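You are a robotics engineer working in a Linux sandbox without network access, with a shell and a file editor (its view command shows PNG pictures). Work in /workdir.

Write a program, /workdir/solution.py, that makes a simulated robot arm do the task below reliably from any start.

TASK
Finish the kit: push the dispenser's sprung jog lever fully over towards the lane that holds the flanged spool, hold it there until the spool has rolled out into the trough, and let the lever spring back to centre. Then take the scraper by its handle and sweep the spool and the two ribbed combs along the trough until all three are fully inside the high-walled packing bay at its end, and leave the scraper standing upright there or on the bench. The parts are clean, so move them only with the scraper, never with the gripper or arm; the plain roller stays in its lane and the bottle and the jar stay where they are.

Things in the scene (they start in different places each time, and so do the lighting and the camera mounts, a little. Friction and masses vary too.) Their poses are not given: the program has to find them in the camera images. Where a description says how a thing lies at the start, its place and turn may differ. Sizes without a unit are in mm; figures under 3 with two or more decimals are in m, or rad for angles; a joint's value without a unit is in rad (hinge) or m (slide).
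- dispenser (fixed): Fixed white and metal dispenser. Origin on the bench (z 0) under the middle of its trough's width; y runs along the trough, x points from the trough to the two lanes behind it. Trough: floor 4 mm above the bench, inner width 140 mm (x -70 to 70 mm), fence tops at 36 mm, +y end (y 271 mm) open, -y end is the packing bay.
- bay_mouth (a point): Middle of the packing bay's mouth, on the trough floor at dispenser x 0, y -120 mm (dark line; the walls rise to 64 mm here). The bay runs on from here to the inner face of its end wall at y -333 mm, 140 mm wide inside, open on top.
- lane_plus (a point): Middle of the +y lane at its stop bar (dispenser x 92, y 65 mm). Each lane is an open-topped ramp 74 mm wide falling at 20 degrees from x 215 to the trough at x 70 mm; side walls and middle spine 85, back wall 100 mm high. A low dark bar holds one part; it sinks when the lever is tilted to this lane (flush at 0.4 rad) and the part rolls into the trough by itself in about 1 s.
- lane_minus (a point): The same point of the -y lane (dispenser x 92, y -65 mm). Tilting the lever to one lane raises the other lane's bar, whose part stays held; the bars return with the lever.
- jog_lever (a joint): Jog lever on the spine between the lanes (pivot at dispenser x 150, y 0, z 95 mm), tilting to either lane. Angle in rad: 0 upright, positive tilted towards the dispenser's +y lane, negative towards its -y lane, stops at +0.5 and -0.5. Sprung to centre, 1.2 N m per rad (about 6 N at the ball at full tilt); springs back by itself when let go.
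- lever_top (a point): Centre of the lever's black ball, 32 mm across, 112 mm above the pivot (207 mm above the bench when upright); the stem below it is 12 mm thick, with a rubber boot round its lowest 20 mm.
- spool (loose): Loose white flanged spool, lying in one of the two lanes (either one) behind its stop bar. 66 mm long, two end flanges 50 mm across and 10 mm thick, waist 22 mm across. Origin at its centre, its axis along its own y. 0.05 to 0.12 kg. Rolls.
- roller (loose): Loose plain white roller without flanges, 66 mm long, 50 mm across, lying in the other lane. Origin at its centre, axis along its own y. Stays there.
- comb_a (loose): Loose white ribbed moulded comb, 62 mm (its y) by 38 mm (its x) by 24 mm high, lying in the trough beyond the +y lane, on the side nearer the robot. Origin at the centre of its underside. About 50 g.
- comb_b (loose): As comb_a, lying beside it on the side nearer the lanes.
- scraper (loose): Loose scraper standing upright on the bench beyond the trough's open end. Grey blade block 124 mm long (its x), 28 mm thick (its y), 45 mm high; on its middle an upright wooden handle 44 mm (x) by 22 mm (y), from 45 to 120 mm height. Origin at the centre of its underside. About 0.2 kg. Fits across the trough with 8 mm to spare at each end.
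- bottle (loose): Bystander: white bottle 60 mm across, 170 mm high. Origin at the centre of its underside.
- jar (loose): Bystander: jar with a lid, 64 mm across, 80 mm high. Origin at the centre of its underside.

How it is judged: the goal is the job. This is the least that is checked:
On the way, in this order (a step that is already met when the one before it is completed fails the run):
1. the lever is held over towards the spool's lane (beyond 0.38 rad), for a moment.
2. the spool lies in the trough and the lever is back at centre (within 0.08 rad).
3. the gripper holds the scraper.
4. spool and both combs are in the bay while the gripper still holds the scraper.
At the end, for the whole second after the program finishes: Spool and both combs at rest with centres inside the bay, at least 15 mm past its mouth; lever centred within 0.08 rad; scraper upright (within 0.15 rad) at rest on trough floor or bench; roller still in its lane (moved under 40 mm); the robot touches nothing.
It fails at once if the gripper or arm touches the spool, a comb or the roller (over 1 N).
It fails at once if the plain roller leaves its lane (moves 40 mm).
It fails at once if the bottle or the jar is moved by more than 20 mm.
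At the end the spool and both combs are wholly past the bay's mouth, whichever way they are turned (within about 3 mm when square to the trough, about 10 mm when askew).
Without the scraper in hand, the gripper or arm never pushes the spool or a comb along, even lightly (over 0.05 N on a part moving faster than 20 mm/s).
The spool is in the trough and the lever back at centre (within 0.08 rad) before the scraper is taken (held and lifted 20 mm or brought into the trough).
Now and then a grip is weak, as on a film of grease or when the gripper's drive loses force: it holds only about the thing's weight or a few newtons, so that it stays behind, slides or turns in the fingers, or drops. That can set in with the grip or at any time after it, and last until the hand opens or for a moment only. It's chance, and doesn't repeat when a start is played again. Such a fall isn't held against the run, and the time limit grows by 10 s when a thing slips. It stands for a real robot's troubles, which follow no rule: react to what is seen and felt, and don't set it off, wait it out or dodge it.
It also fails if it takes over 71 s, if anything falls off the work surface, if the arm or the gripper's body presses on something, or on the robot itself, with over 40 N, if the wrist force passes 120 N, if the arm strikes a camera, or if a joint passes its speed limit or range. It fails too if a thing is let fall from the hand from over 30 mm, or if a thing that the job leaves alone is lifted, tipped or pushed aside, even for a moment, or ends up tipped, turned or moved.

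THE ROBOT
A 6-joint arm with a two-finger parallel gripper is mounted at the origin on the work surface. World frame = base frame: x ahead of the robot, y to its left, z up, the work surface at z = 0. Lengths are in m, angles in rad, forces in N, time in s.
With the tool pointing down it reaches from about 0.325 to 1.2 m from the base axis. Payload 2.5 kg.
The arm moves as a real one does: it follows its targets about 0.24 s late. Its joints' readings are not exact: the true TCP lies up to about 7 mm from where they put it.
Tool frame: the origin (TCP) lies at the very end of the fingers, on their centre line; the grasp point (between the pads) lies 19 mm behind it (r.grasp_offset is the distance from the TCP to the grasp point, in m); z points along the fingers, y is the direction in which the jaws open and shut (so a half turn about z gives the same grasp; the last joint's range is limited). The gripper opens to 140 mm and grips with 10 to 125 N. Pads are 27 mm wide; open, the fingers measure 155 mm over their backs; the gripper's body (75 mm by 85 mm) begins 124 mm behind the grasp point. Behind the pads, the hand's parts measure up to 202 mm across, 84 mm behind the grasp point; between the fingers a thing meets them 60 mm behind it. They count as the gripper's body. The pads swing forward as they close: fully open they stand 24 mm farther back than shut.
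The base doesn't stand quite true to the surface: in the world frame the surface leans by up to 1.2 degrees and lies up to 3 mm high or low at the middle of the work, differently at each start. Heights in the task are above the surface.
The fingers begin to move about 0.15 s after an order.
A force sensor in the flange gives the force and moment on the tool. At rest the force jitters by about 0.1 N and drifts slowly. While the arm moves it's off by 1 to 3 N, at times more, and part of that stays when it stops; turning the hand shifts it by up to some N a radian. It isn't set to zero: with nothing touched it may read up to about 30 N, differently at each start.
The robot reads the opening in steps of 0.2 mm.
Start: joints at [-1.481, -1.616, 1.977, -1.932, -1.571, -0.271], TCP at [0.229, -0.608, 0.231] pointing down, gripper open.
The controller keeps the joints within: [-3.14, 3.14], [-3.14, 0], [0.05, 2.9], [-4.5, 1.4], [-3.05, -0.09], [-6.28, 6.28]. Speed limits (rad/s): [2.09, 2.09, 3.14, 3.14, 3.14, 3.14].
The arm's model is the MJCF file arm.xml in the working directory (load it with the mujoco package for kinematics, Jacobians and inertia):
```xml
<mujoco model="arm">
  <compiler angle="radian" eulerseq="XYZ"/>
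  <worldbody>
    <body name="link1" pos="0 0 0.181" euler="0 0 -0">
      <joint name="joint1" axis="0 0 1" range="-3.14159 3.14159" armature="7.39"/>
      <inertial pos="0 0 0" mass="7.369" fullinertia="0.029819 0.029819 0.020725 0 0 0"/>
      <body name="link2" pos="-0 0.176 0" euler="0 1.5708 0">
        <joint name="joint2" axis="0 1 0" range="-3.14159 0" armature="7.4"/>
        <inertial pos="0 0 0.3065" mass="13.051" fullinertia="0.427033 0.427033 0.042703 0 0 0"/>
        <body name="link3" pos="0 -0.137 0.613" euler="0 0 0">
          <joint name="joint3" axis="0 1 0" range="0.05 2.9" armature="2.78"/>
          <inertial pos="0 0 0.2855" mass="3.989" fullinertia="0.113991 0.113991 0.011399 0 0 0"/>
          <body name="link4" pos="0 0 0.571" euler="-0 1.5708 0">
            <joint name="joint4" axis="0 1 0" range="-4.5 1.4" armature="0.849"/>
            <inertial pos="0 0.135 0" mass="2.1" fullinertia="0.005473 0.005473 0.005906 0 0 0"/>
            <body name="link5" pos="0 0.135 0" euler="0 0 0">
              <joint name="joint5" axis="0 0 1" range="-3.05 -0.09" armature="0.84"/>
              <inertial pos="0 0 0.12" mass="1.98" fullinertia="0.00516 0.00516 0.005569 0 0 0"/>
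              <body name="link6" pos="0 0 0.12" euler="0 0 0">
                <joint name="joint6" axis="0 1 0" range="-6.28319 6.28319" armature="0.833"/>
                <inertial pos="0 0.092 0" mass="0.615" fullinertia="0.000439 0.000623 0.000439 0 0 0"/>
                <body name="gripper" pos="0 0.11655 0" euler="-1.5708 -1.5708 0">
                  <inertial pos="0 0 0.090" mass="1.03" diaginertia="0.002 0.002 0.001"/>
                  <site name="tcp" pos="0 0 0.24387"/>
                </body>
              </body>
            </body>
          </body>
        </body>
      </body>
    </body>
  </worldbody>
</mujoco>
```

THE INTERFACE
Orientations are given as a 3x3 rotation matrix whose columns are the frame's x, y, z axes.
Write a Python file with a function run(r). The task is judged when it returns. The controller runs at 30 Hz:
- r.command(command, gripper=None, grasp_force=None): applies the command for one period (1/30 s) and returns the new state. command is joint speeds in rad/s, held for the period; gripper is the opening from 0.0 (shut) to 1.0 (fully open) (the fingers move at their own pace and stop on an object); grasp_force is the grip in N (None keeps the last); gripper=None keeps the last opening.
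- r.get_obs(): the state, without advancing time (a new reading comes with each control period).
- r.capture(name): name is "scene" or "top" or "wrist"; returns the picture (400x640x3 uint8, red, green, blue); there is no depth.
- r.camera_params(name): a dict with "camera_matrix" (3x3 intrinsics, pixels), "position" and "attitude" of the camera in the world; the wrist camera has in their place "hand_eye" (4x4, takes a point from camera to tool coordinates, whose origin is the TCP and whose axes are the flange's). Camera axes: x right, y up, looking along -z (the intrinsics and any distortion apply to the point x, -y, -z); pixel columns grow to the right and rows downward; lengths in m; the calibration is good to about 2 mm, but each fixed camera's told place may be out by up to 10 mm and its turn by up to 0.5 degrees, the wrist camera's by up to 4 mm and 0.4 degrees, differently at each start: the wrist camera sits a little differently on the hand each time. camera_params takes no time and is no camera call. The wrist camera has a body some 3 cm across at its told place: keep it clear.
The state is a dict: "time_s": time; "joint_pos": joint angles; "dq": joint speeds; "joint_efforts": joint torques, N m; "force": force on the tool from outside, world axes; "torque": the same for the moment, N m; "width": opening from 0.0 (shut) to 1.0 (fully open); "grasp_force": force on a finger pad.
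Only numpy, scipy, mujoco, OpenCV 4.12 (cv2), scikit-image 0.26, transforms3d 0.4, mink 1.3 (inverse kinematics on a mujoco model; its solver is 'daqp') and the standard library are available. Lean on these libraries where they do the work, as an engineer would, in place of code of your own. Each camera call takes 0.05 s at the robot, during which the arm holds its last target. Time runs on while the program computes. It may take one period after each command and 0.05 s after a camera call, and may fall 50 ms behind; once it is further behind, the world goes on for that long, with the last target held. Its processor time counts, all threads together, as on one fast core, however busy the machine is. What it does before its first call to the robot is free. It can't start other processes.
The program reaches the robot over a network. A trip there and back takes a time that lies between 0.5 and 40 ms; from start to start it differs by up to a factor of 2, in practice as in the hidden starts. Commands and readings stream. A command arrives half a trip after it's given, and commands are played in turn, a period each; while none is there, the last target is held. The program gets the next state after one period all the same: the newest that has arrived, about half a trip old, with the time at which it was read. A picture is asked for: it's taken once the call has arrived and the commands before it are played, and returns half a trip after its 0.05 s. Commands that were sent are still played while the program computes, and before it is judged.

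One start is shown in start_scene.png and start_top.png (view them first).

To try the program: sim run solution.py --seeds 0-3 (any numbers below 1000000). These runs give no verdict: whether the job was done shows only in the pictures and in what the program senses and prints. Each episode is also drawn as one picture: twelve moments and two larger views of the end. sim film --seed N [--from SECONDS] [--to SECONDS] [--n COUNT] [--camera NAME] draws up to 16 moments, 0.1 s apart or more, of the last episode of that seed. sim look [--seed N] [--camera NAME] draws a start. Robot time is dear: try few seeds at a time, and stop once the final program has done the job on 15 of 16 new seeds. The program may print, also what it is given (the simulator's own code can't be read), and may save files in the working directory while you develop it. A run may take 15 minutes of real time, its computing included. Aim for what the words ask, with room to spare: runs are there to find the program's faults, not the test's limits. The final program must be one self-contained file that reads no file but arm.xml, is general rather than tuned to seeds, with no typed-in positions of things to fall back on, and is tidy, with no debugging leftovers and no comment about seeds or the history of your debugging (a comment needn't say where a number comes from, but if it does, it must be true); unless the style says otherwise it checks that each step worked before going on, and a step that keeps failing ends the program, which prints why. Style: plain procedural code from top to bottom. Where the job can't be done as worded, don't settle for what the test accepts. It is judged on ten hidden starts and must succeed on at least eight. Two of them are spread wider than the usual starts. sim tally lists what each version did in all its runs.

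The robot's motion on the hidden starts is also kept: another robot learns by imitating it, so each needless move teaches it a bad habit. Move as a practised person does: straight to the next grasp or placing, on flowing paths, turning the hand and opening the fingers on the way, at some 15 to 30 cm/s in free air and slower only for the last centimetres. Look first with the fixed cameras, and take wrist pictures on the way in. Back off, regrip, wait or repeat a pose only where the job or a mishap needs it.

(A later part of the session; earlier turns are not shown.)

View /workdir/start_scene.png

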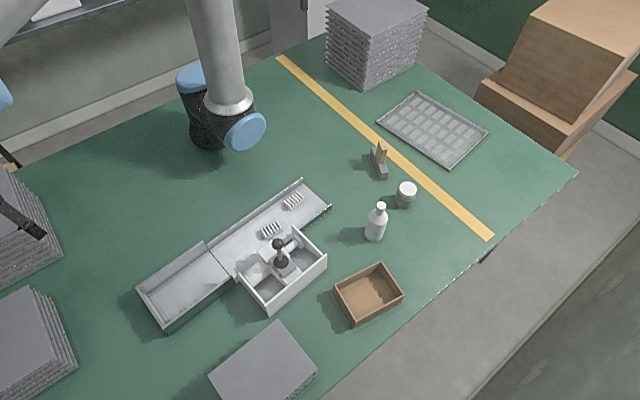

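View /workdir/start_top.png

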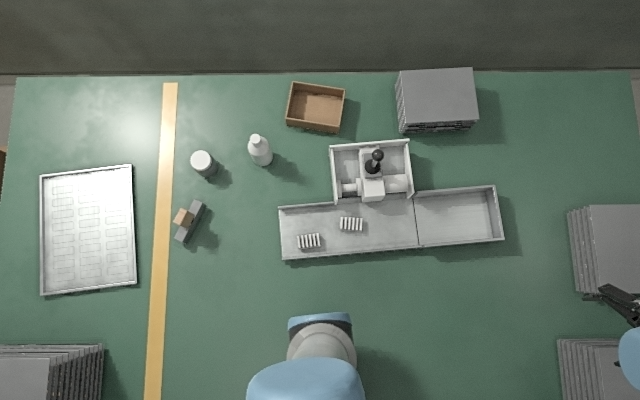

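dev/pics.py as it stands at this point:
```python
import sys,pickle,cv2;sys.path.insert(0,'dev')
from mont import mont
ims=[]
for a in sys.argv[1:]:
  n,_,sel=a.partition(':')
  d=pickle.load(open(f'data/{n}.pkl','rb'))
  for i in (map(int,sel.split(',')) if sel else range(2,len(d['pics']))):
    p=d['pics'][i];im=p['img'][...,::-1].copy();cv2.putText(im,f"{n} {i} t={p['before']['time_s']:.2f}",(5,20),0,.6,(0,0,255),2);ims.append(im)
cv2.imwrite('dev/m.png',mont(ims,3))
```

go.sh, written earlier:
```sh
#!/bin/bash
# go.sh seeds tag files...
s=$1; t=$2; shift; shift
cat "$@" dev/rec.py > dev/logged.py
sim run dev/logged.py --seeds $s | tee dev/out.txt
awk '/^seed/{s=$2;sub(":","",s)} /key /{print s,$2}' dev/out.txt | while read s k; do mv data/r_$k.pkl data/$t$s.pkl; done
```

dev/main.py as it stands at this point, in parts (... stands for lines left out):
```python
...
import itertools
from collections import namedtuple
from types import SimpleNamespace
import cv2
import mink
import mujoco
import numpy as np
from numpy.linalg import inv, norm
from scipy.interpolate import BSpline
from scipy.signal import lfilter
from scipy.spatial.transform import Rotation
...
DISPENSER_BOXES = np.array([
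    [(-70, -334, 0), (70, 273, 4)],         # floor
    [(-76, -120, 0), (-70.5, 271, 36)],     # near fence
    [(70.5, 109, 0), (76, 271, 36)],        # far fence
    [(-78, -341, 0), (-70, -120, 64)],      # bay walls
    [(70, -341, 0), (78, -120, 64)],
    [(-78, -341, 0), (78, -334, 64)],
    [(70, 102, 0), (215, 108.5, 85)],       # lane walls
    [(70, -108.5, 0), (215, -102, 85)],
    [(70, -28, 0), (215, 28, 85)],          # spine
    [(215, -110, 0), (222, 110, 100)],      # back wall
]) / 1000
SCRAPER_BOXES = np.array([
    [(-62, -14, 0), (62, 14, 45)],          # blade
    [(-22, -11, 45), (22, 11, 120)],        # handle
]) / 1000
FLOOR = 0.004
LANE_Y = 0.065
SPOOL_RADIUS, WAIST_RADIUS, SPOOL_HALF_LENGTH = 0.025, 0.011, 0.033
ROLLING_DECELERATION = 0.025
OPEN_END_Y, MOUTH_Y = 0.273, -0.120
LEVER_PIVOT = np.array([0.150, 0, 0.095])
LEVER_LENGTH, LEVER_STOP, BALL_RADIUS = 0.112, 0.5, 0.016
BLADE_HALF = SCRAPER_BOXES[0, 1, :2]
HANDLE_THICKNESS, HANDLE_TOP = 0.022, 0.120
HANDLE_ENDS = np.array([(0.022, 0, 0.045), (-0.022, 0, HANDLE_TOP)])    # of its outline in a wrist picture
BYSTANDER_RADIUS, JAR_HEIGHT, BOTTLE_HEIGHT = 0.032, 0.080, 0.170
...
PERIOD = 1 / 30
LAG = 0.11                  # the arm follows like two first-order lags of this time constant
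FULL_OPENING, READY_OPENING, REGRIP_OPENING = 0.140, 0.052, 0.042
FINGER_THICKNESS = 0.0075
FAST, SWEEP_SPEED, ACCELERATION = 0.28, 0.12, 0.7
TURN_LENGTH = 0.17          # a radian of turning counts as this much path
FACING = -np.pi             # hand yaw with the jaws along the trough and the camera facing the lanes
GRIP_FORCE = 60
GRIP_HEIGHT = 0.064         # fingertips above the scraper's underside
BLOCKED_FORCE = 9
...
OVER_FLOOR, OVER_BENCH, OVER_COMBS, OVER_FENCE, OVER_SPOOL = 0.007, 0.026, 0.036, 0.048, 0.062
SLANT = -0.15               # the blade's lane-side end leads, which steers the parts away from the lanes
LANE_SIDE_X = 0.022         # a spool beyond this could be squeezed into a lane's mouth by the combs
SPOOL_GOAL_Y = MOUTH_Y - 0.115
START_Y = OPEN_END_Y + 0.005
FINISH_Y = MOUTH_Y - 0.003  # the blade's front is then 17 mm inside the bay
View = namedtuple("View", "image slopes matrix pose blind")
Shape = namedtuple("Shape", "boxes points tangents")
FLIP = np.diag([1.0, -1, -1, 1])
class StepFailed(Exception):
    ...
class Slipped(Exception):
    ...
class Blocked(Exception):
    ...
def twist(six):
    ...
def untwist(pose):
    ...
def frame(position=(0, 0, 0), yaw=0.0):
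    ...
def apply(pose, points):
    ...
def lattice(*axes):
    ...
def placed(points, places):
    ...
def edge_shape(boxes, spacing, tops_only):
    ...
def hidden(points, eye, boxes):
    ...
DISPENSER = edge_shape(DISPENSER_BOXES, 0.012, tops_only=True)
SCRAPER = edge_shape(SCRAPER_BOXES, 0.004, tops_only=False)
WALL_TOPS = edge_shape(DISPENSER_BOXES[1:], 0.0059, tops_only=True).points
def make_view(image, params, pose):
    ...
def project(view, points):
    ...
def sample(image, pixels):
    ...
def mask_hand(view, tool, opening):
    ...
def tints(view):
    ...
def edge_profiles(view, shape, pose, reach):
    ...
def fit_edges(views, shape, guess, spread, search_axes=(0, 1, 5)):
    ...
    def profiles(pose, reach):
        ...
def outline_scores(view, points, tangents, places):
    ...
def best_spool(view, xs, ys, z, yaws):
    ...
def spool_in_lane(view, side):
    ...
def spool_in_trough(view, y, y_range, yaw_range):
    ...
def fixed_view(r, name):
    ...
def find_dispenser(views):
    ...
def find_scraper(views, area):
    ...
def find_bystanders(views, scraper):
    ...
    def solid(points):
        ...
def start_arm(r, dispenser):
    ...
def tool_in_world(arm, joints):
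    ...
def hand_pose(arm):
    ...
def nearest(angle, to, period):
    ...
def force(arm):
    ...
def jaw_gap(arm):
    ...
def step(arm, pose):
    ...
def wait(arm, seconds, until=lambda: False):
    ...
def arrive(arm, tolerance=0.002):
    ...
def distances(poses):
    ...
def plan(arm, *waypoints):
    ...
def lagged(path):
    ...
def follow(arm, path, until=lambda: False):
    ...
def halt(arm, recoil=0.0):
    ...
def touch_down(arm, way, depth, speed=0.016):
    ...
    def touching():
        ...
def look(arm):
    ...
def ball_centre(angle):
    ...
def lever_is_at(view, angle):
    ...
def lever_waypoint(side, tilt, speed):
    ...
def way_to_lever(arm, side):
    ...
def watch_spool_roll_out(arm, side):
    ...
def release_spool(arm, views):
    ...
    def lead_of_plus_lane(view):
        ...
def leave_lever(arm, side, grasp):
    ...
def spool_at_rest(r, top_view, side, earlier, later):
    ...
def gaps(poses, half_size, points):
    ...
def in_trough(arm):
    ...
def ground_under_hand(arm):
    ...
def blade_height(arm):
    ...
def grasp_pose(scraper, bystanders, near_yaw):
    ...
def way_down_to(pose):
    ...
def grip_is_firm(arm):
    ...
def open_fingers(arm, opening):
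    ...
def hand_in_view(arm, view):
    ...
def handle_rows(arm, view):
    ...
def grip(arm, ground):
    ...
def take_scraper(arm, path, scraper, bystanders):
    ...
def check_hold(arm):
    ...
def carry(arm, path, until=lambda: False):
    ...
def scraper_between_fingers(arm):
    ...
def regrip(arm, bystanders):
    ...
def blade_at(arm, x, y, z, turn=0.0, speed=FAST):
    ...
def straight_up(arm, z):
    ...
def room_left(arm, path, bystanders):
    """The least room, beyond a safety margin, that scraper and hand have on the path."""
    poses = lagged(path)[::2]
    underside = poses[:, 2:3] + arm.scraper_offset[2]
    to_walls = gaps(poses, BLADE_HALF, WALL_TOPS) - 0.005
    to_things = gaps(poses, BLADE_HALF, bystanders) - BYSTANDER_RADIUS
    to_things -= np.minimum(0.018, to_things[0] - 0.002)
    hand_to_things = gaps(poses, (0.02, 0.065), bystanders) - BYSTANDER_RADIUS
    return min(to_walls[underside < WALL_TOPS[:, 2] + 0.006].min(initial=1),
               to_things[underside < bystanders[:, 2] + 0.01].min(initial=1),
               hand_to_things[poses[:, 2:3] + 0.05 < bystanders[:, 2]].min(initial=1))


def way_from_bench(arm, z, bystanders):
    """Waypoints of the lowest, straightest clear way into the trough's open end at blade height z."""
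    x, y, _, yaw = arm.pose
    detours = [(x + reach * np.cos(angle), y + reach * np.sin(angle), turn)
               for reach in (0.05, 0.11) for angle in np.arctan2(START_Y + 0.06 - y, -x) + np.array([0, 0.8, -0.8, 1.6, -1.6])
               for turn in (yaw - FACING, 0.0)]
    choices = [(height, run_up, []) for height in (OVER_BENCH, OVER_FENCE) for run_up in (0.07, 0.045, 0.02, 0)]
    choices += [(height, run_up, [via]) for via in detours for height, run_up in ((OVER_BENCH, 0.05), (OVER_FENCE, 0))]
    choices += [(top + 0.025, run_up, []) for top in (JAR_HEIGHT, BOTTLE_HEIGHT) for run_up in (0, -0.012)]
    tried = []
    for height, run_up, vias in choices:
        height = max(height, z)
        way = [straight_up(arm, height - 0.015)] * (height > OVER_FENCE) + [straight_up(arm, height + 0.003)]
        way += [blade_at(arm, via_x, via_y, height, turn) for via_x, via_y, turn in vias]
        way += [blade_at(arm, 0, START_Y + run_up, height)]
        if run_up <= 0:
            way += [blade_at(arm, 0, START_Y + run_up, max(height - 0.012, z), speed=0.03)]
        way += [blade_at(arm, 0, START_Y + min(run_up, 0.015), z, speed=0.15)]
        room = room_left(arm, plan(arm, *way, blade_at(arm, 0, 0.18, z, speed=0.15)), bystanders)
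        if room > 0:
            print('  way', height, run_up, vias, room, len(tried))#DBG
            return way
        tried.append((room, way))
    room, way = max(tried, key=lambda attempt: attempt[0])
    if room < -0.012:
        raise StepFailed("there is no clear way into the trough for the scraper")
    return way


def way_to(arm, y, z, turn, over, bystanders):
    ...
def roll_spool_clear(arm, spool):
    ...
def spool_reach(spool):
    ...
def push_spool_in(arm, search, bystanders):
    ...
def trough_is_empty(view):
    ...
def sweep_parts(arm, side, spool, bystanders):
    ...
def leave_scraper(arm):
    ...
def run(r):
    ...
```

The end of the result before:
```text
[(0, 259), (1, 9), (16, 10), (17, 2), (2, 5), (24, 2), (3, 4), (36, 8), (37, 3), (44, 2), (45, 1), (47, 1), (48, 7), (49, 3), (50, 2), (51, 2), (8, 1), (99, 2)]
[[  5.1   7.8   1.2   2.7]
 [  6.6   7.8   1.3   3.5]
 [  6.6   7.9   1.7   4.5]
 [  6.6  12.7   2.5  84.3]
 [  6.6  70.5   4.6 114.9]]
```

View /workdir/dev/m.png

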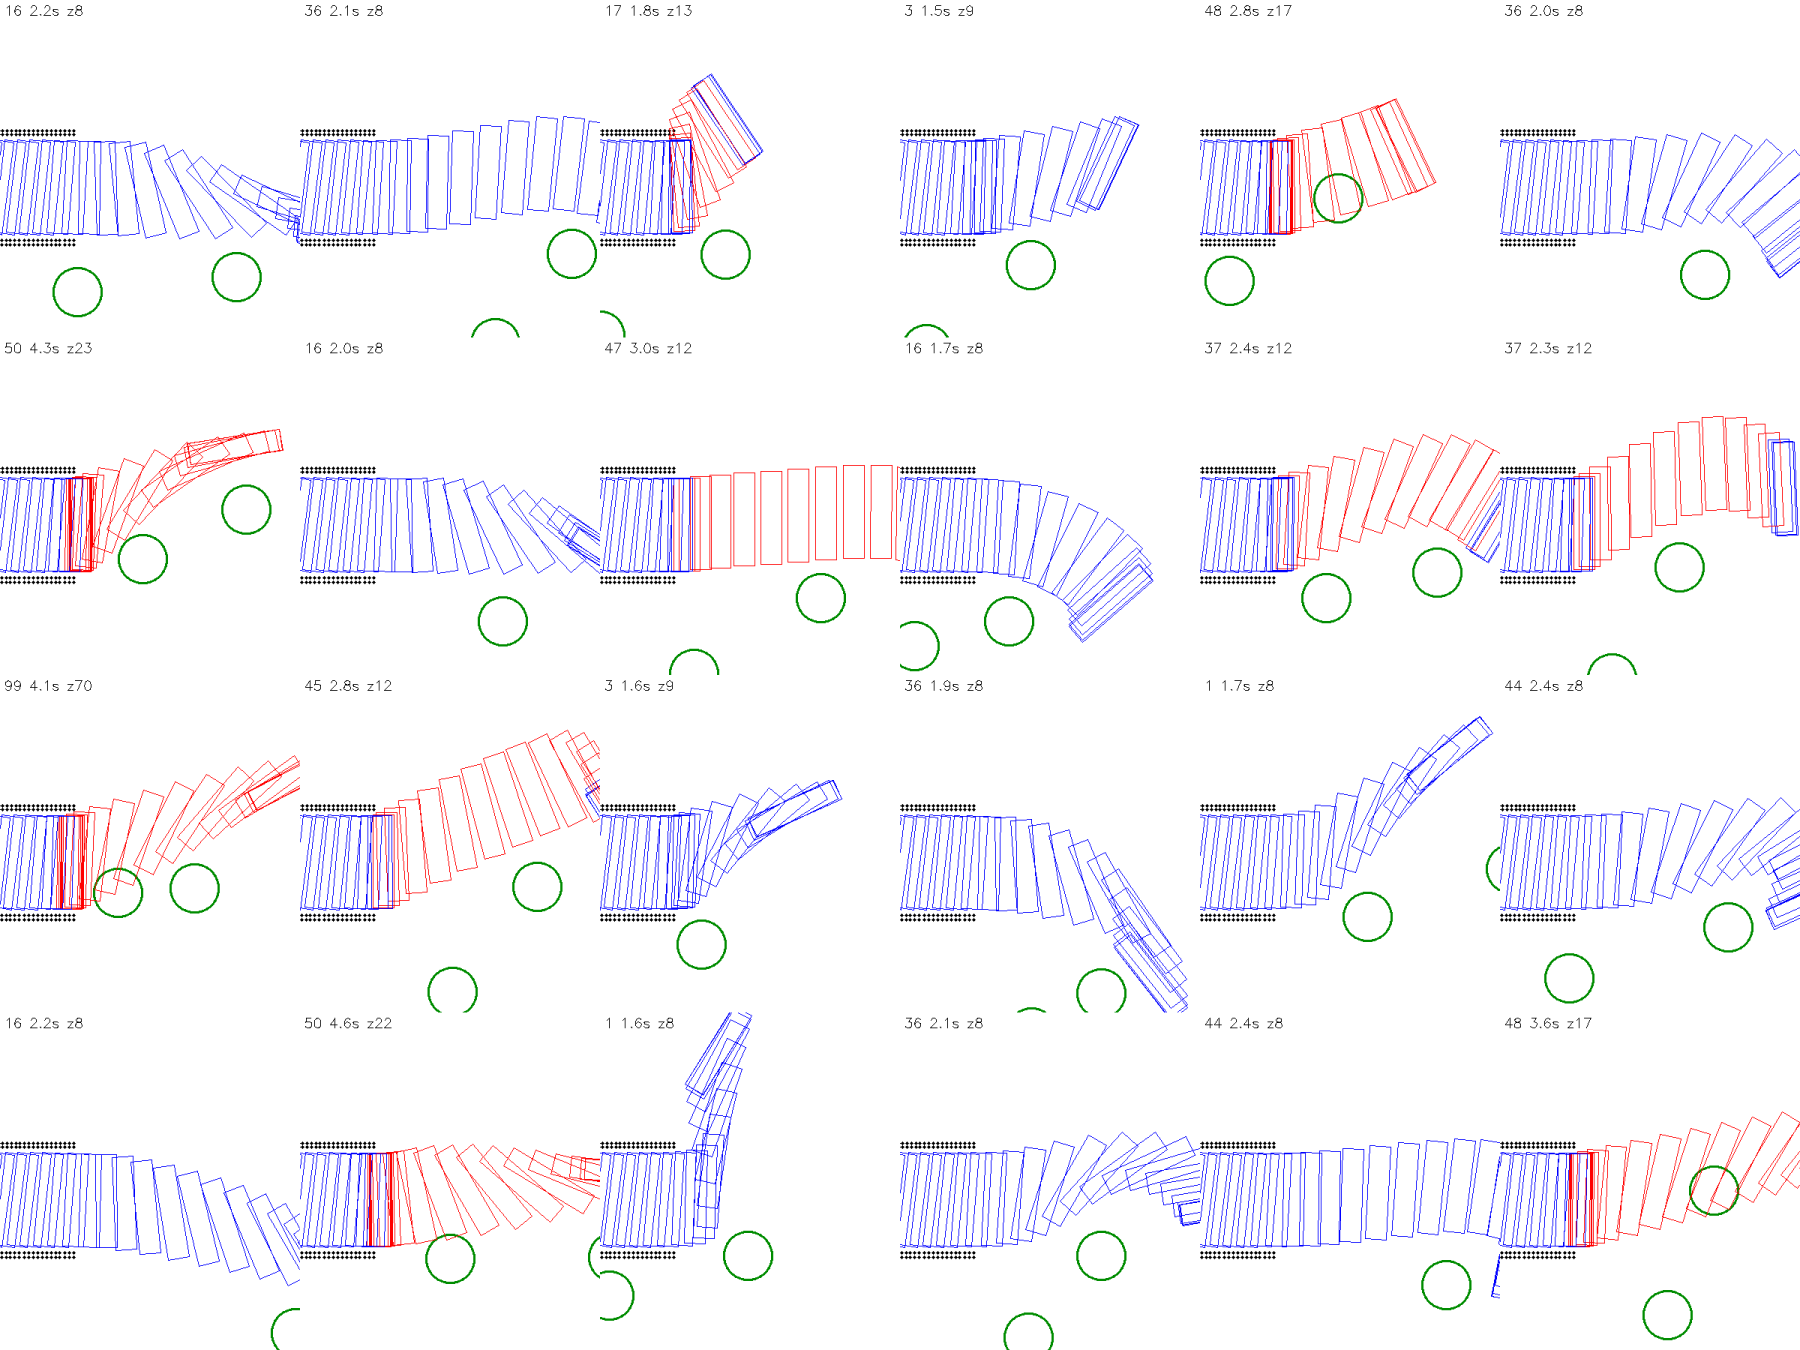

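```bash
cd /workdir; python - <<'E'
exec(open('dev/ed.py').read())
rep("WALL_TOPS) - 0.005\n","WALL_TOPS) - (0.005 + np.abs(poses[:, :1])).clip(0, 0.012)\n")
save()
E
cat > dev/jam.py <<'E'
ROLLING_DECELERATION=99;LANE_SIDE_X=1
E
cat > dev/loose.py <<'E'
class _Loose:
    """test only: ease the jaws off the handle; mode 'hide' also hides that from the finger readings"""
    def __init__(s,r,when,dur,hide): s.__dict__.update(r=r,when=when,dur=dur,hide=hide,t0=None,over=False,on=False,o=None)
    def __setattr__(s,k,v):
        s.__dict__[k]=v
        if k=='arm': s.r.arm=v
    def fix(s,o):
        if s.hide and s.t0 is not None and not s.over and o['time_s']<s.t0+s.dur+.5: o=dict(o,grasp_force=58.,width=.0213/.14 if o['width']>.12 else o['width'])
        return o
    def command(s,c,gripper=None,grasp_force=None):
        t=s.arm.state['time_s']
        if s.t0 is None and s.arm.gripped_at and t>s.arm.gripped_at+s.when: s.t0=t;print('  LOOSE',t)
        if s.t0 is not None:
            s.over|=gripper>0
            if not s.over and t<s.t0+s.dur: gripper=.0235/.14
        return s.fix(s.r.command(c,gripper=gripper,grasp_force=grasp_force))
    def get_obs(s): return s.fix(s.r.get_obs())
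    def camera_params(s,n): return s.r.camera_params(n)
    def capture(s,n): return s.r.capture(n)
_r0=run
def run(r): _r0(_Loose(r,*FAULT))
E
F=' look \|lane\|lever\|rows \[ \?-\?[01]\. \+-\?[012]\.'
timeout 900 dev/go.sh 4 jam dev/main.py dev/jam.py | grep -v "$F"
echo "FAULT=(0.5,99,True)" > dev/f.py; timeout 900 dev/go.sh 7 ls dev/main.py dev/f.py dev/loose.py | grep -v "$F"
echo "FAULT=(2.6,99,False)" > dev/f.py; timeout 900 dev/go.sh 8 ls dev/main.py dev/f.py dev/loose.py | grep -v "$F"
python dev/pics.py jam4:11,12,13,14,15,-1 ls7:-9,-8,-1 ls8:-6,-5,-1
```

View /workdir/dev/m.png

```text
seed 4: ran (28.97 s, 1.17 s of it while the program computed)
  peaks (forces smoothed over 0.04 s; joint_speed as a share of its limit): {'wrist_N': 21.07, 'joint_speed': 0.45}
  printed:
    0.5667 [0.05  0.34  0.08  0.13  0.195 0.17 ]
      spool [ 0.006 -0.065  0.029  0.   ] 0.38
      spool [ 0.003 -0.065  0.029  0.   ] 0.43
      spool [ 0.053 -0.066  0.029  0.   ] 0.44
      scraper [-105.9  350.5    0.9   -0.2    0.1 2995.9] 0.85 [-0.107  0.346  0.067 -3.286]
      grip [  0.      0.31  -65.537] [-1.491 -0.694]
      spool [ 0.021 -0.065  0.029  0.   ] 0.48
      way 0.10500000000000001 -0.012 [] 0.0034698611603237632 49
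      BLOCKED 13.2917 [ 0.023  5.919 16.861] [ 0.001  0.248  0.079 -3.188]
    The scraper is blocked; trying again.
      spool [-0.028  0.087  0.029 -1.48 ] 0.34
      ribs 0.014219551
      touch True 0.4813609230188698 [-2.9 -3.4 -3.8  6.5]
      standing 0.8808510638297873
    Done: the spool and both combs are in the bay, and the scraper stands at its mouth.
    key d032a1
seed 4 drawn, picture: /workdir/pics/film_38_4.png
1 run
seed 7: ran (17.05 s, 1.36 s of it while the program computed)
  peaks (forces smoothed over 0.04 s; joint_speed as a share of its limit): {'wrist_N': 27.78, 'joint_speed': 0.45}
  printed:
    0.3583 [0.065 0.37  0.08  0.18  0.245 0.17 ]
      spool [-0.026 -0.064  0.029  0.   ] 0.65
      spool [-0.016 -0.064  0.029  0.   ] 0.63
      spool [-0.006 -0.064  0.029  0.   ] 0.65
      spool [ 0.004 -0.064  0.029  0.   ] 0.65
      spool [ 0.011 -0.065  0.029  0.   ] 0.64
      spool [ 0.019 -0.065  0.029  0.   ] 0.64
      spool [ 0.029 -0.064  0.029  0.   ] 0.62
      spool [ 0.036 -0.064  0.029  0.   ] 0.63
      spool [ 0.044 -0.064  0.029  0.   ] 0.66
      spool [ 0.048 -0.065  0.029  0.   ] 0.63
      spool [ 0.055 -0.064  0.029  0.   ] 0.62
      spool [ 0.062 -0.064  0.029  0.   ] 0.65
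      spool [ 0.066 -0.064  0.029  0.   ] 0.64
      spool [ 0.064 -0.064  0.029  0.   ] 0.63
      spool [ 0.057 -0.065  0.029  0.   ] 0.59
      scraper [-151.8  417.6    0.8    4.2    0.    90.6] 0.85 [-0.154  0.412  0.066 -3.061]
      grip [  0.      2.005 -65.386] [-0.09   0.947]
      spool [ 0.043 -0.064  0.029  0.   ] 0.61
      way 0.10500000000000001 0 [] 0.0034912501904045727 48
      LOOSE 12.7
      rows None
      SLIP 13.625 0.0213 58.0
    The scraper slipped; taking it again.
      regrip None [-0.098  0.37   0.171 -3.082]
    Stopped: no upright scraper was found in the fixed cameras' pictures.
    key 86582a
seed 7 drawn, picture: /workdir/pics/film_39_7.png
1 run
seed 8: ran (20.89 s, 1.75 s of it while the program computed)
  peaks (forces smoothed over 0.04 s; joint_speed as a share of its limit): {'wrist_N': 27.29, 'joint_speed': 0.44}
  printed:
    1.225 [ 0.165  0.415  0.08   0.205  0.27   0.17  -0.28   0.735  0.17 ]
      spool [-0.008  0.067  0.029 -0.08 ] 0.62
      spool [-0.008  0.067  0.029 -0.08 ] 0.65
      spool [-0.008  0.067  0.029  0.   ] 0.64
      scraper [ -6.1 456.9  -2.4   6.7   3.8 734.9] 0.95 [-0.007  0.454  0.062 -2.381]
      grip [  0.      1.025 -62.216] [-1.868 -2.116]
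      way 0.026 0.07 [] 0.0033740827196986605 0
      LOOSE 13.4083
      SLIP 13.575 0.022072 7.816620245575905
    The scraper slipped; taking it again.
      regrip [-0.001  0.111  0.004] [ 0.     0.112  0.069 -3.29 ]
      regrip [0.    0.113 0.004] [ 0.     0.113  0.069 -3.29 ]
      grip [  0.      0.993 -64.264] [-1.032 -3.105]
      ribs 0.040917203
      spool [ 0.036  0.094  0.029 -0.08 ] 0.16
      touch True 2.966790740732639 [ 2.5  1.9  2.7 22. ]
      standing 0.8341463414634146
    Done: the spool and both combs are in the bay, and the scraper stands at its mouth.
    key 3976a0
seed 8 drawn, picture: /workdir/pics/film_40_8.png
1 run
```

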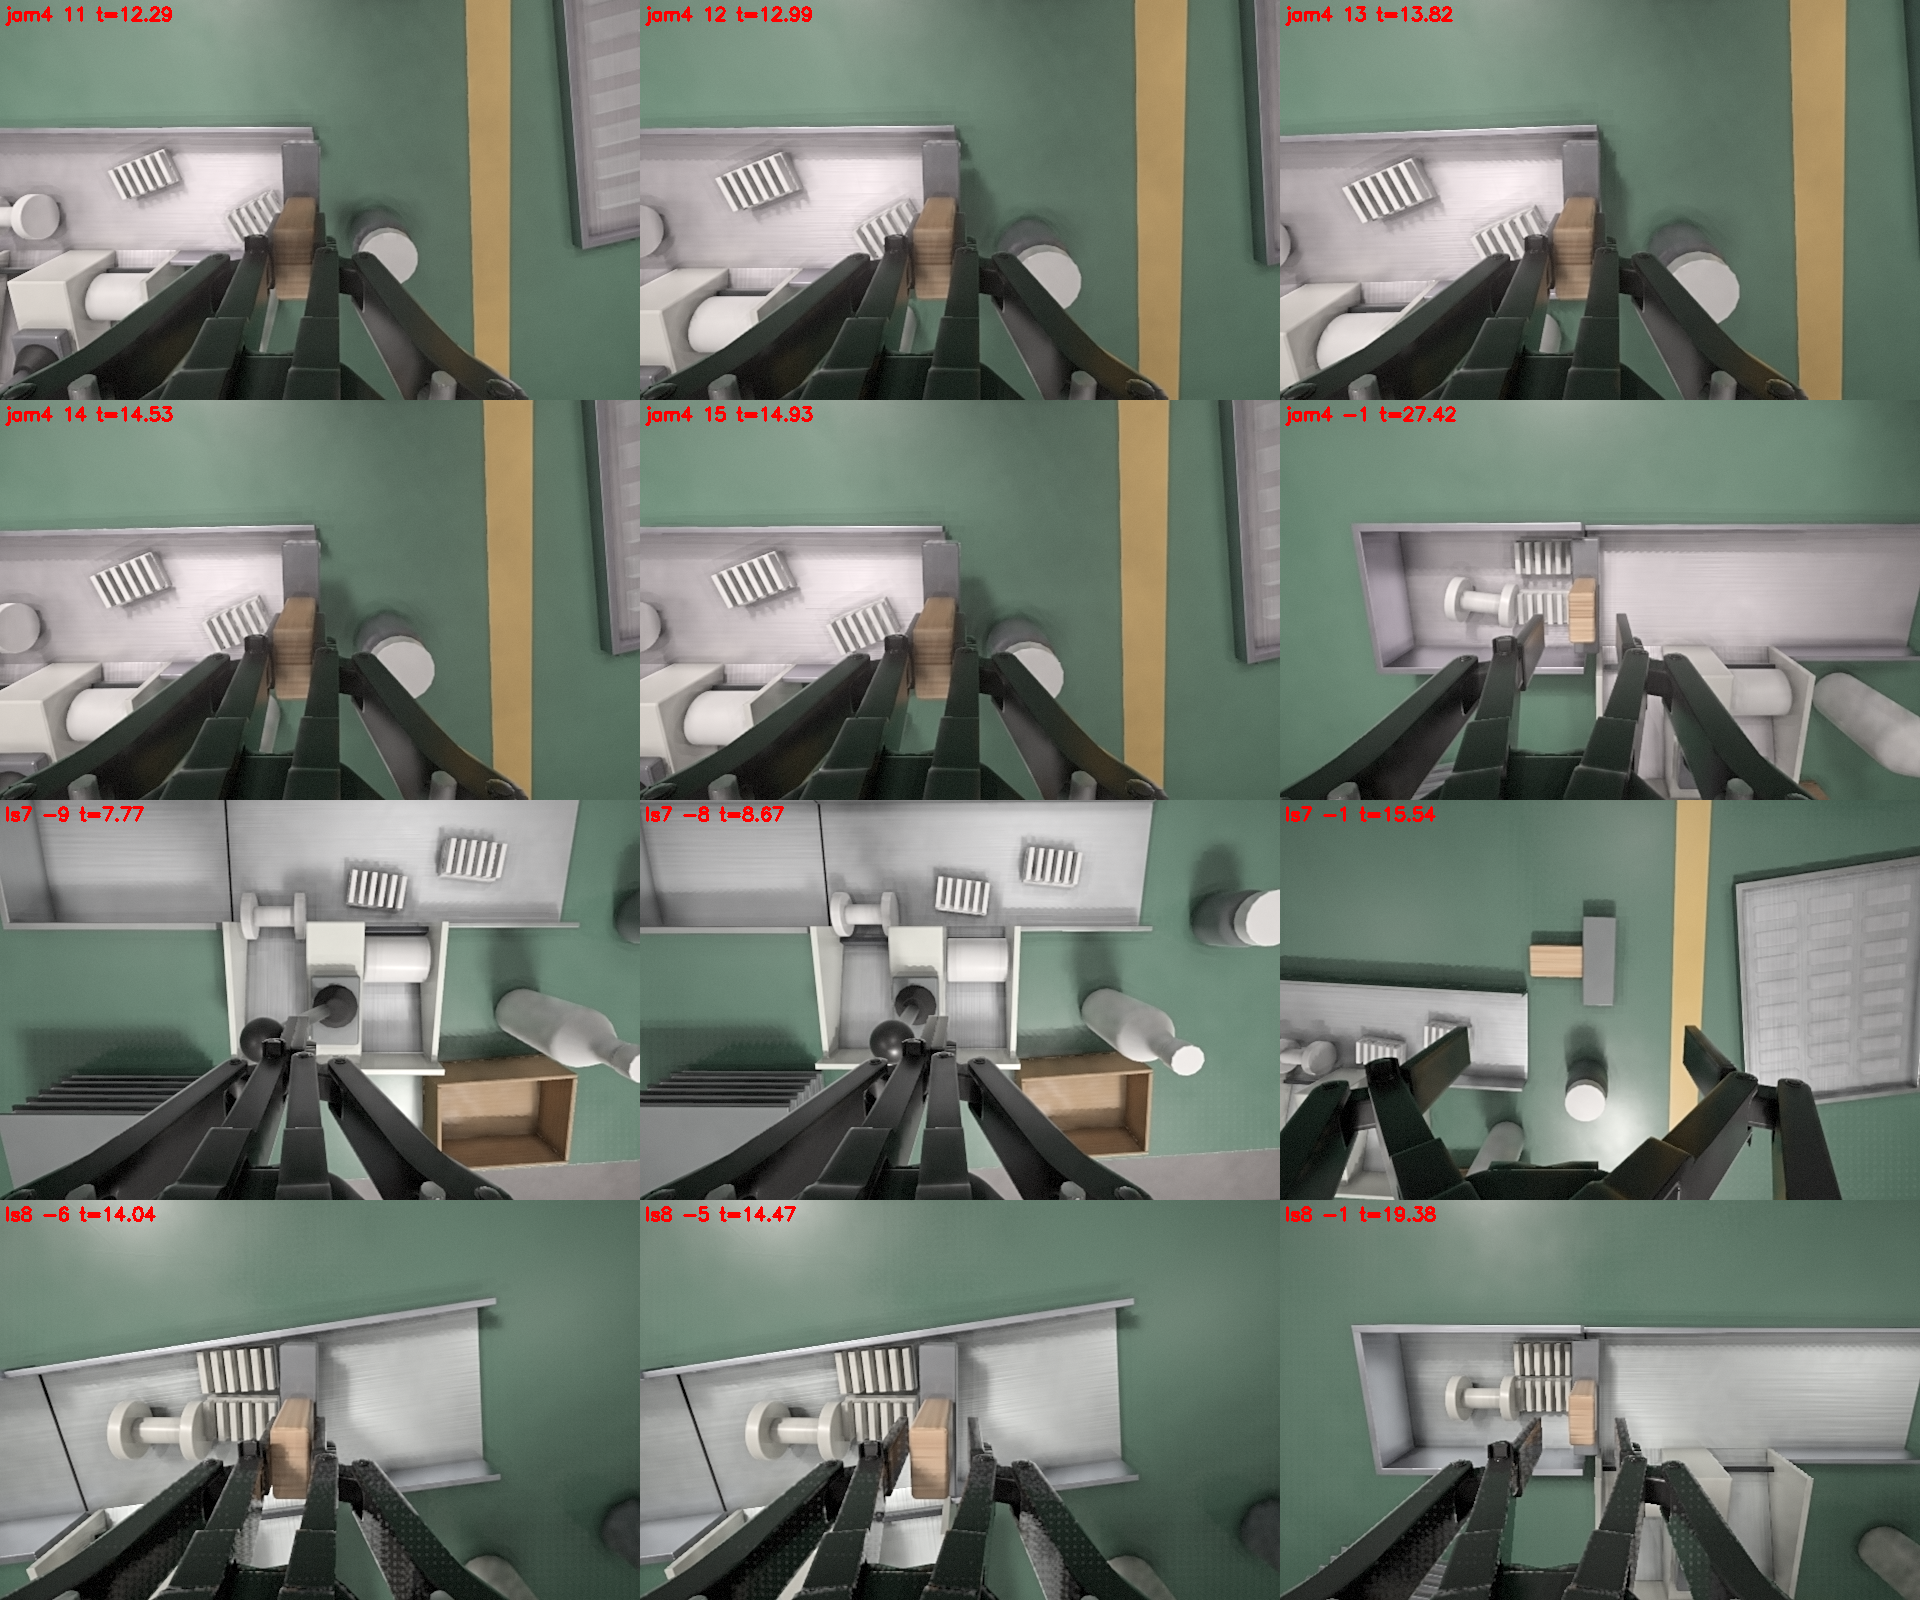

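```bash
cd /workdir; python - <<'E'
exec(open('dev/ed.py').read())
cut("    detours = [(x + reach","    tried = []",'''    bearing = np.arctan2(START_Y + 0.06 - y, -x)
    # Each choice is a carrying height, a straight run-up to the open end, and a place (x, y, turn) to go by.
    choices = [(height, run_up, []) for height in (OVER_BENCH, OVER_FENCE) for run_up in (0.07, 0.045, 0.02, 0)]
    choices += [(height, run_up, [(np.clip(x, -0.12, 0.12), START_Y + run_up, 0.0)])
                for height, run_up in ((OVER_BENCH, 0.045), (OVER_BENCH, 0.025), (OVER_FENCE, 0))]
    choices += [(height, run_up, [(x + reach * np.cos(bearing + aside), y + reach * np.sin(bearing + aside), turn)])
                for height, run_up in ((OVER_BENCH, 0.05), (OVER_FENCE, 0))
                for reach in (0.05, 0.11, 0.17) for aside in (0, 0.8, -0.8, 1.6, -1.6) for turn in (yaw - FACING, 0.0)]
    choices += [(top + 0.025, run_up, []) for top in (JAR_HEIGHT, BOTTLE_HEIGHT) for run_up in (0, -0.012)]
''')
rep('''            way += [blade_at(arm, 0, START_Y + run_up, max(height - 0.012, z), speed=0.03)]
''','''            way += [blade_at(arm, 0, START_Y + run_up, level, speed=speed)
                    for level, speed in ((height - 0.006, 0.02), (height - 0.012, 0.1), (z + 0.004, 0.06)) if level > z]
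''')
rep("np.minimum(0.018, to_things[0] - 0.002)","np.minimum(0.013, to_things[0] - 0.002)")
save()
E
OMP_NUM_THREADS=1 timeout 600 python dev/t15.py
cat > dev/jam.py <<'E'
LANE_SIDE_X=1
def watch_spool_roll_out(arm,side): look(arm);return True,None
E
F=' look \|lane\|lever\|rows \[ \?-\?[01]\. \+-\?[012]\.'
timeout 900 dev/go.sh 4,10 jam dev/main.py dev/jam.py | grep -v "$F"
echo "FAULT=(0.5,99,True)" > dev/f.py; timeout 900 dev/go.sh 7 ls dev/main.py dev/f.py dev/loose.py | grep -v "$F"
python dev/pics.py jam4:11,12,13,14,15,-1 jam10:10,11,12,13,14,-1 ls7:-9,-8,-1
```

View /workdir/dev/m.png

```text
fail [ -127.7   527.9    64.  -3682.6] [ -5.5 466.1  80.   18.3 347.  170. ]
[('fail', 1), (0, 267), (1, 10), (11, 2), (15, 8), (2, 3), (25, 7), (29, 2), (35, 2), (4, 1), (41, 1), (55, 1), (61, 1), (70, 1), (71, 6), (72, 2), (73, 1), (74, 1), (8, 3), (9, 2), (99, 1)]
[[  5.1   7.8   1.2   2.9]
 [  6.6   7.8   1.3   3.2]
 [  6.6   7.9   1.7   4. ]
 [  6.6   8.4   2.4  58.8]
 [  6.6  14.1   5.2 157.7]]
seed 4: ran (29.62 s, 1.47 s of it while the program computed)
  peaks (forces smoothed over 0.04 s; joint_speed as a share of its limit): {'wrist_N': 31.84, 'joint_speed': 0.45}
  printed:
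    0.6 [0.05  0.34  0.08  0.13  0.195 0.17 ]
      spool [ 0.057 -0.064  0.029  0.   ] 0.43
      scraper [-106.1  350.6    1.2    1.5   -0.9 -138. ] 0.72 [-0.107  0.346  0.067 -3.282]
      grip [  0.      0.425 -65.887] [-1.34  -0.319]
      spool [ 0.057 -0.064  0.029  0.   ] 0.42
      way 0.048 0 [(np.float64(-0.002741273436700664), np.float64(0.21553176844802463), np.float64(-0.13799978203011776))] 0.002751305616302051 65
      BLOCKED 15.3167 [-2.726 17.711  2.715] [-0.    -0.015  0.073 -3.281]
    The scraper is blocked; trying again.
      spool [ 0.052 -0.07   0.029  0.08 ] 0.61
      touch True 36.87014549053776 [-3.  -3.1 -3.3  1.9]
      ribs 0.011644567
      touch True 0.453141928941983 [-3.4 -3.6 -2.9  1.8]
      standing 0.8723404255319149
    Done: the spool and both combs are in the bay, and the scraper stands at its mouth.
    key d032a1
seed 10: ran (34.71 s, 1.13 s of it while the program computed)
  peaks (forces smoothed over 0.04 s; joint_speed as a share of its limit): {'wrist_N': 51.68, 'joint_speed': 0.56}
  printed:
    0.6167 [0.145 0.49  0.08  0.195 0.355 0.17 ]
      spool [ 0.06  -0.064  0.029  0.08 ] 0.42
      scraper [  71.3  514.6    2.8    0.6   -4.1 1546.4] 0.75 [ 0.07   0.506  0.09  -1.59 ]
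      grip [  0.      1.78  -90.404] [-0.179  2.599]
      spool [ 0.054 -0.064  0.029 -0.12 ] 0.37
      way 0.026 0.07 [] 0.0026455663823156577 0
      BLOCKED 13.7333 [-3.789 22.292  2.901] [ 0.    -0.016  0.097 -3.278]
    The scraper is blocked; trying again.
      SLIP 14.6917 0.021576 17.54595011472702
    The scraper slipped; taking it again.
      regrip [-0.002 -0.004  0.022] [-0.    -0.004  0.111 -3.28 ]
      touch True 4.506037053408074 [3.4 3.6 4.3 6.8]
      regrip [-0.002 -0.004  0.007] [-0.    -0.004  0.095 -3.281]
      grip [  0.      3.465 -64.825] [1.85  2.558]
      spool [-0.043 -0.09   0.029 -1.6  ] 0.37
      BLOCKED 20.3167 [-4.223 32.74   8.472] [ 0.001 -0.017  0.1   -3.274]
    The scraper is blocked; trying again.
      spool [ 0.053 -0.07   0.029  0.12 ] 0.46
      touch True 40.418853787102584 [ 3.2  2.5  3.3 16.7]
      rows [2. 2.]
      ribs 0.016856972
      touch True 4.470789239576833 [ 3.1  2.5  2.7 14.4]
      standing 0.7991452991452992
    Done: the spool and both combs are in the bay, and the scraper stands at its mouth.
    key 1c9849
seed 4 drawn, picture: /workdir/pics/film_42_4.png
seed 10 drawn, picture: /workdir/pics/film_42_10.png
2 run
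seed 7: ran (29.18 s, 1.32 s of it while the program computed)
  peaks (forces smoothed over 0.04 s; joint_speed as a share of its limit): {'wrist_N': 27.91, 'joint_speed': 0.45}
  printed:
    0.8083 [0.065 0.37  0.08  0.18  0.245 0.17 ]
      spool [-0.026 -0.064  0.029  0.   ] 0.65
      spool [-0.016 -0.064  0.029  0.   ] 0.63
      spool [-0.006 -0.064  0.029  0.   ] 0.64
      spool [ 0.003 -0.064  0.029  0.   ] 0.64
      spool [ 0.012 -0.064  0.029  0.   ] 0.64
      spool [ 0.019 -0.064  0.029  0.   ] 0.64
      spool [ 0.026 -0.064  0.029  0.   ] 0.62
      spool [ 0.033 -0.065  0.029  0.   ] 0.62
      spool [ 0.039 -0.064  0.029  0.   ] 0.63
      spool [ 0.044 -0.064  0.029  0.   ] 0.65
      spool [ 0.049 -0.065  0.029  0.   ] 0.64
      spool [ 0.054 -0.064  0.029  0.   ] 0.64
      spool [ 0.06  -0.064  0.029  0.   ] 0.65
      spool [ 0.063 -0.064  0.029  0.   ] 0.65
      spool [ 0.065 -0.064  0.029  0.   ] 0.65
      spool [ 0.064 -0.064  0.029  0.   ] 0.65
      spool [ 0.056 -0.065  0.029  0.   ] 0.57
      scraper [-151.4  416.1    0.5    4.9    0.1   86.5] 0.85 [-0.154  0.412  0.066 -3.061]
      grip [  0.      1.738 -65.139] [-2.328 -1.468]
      spool [ 0.037 -0.065  0.029  0.   ] 0.58
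      way 0.048 0.02 [] 6.2926104216314005e-06 6
      SLIP 12.7333 0.021824 17.944186627864838
      LOOSE 12.8
    The scraper slipped; taking it again.
      regrip [-0.149  0.412  0.004] [-0.147  0.412  0.081 -3.058]
      regrip [-0.149  0.413  0.002] [-0.148  0.413  0.08  -3.057]
      grip [  0.      2.709 -64.859] [0.599 2.279]
      way 0.036 0.02 [] 9.474410611224303e-05 2
      spool [ 0.037 -0.063  0.029  0.   ] 0.53
      ribs 0.018622354
      touch True -0.5856499582357483 [-1.  -0.7 -1.4 14.7]
      standing 0.8589743589743589
    Done: the spool and both combs are in the bay, and the scraper stands at its mouth.
    key 86582a
seed 7 drawn, picture: /workdir/pics/film_43_7.png
1 run
```

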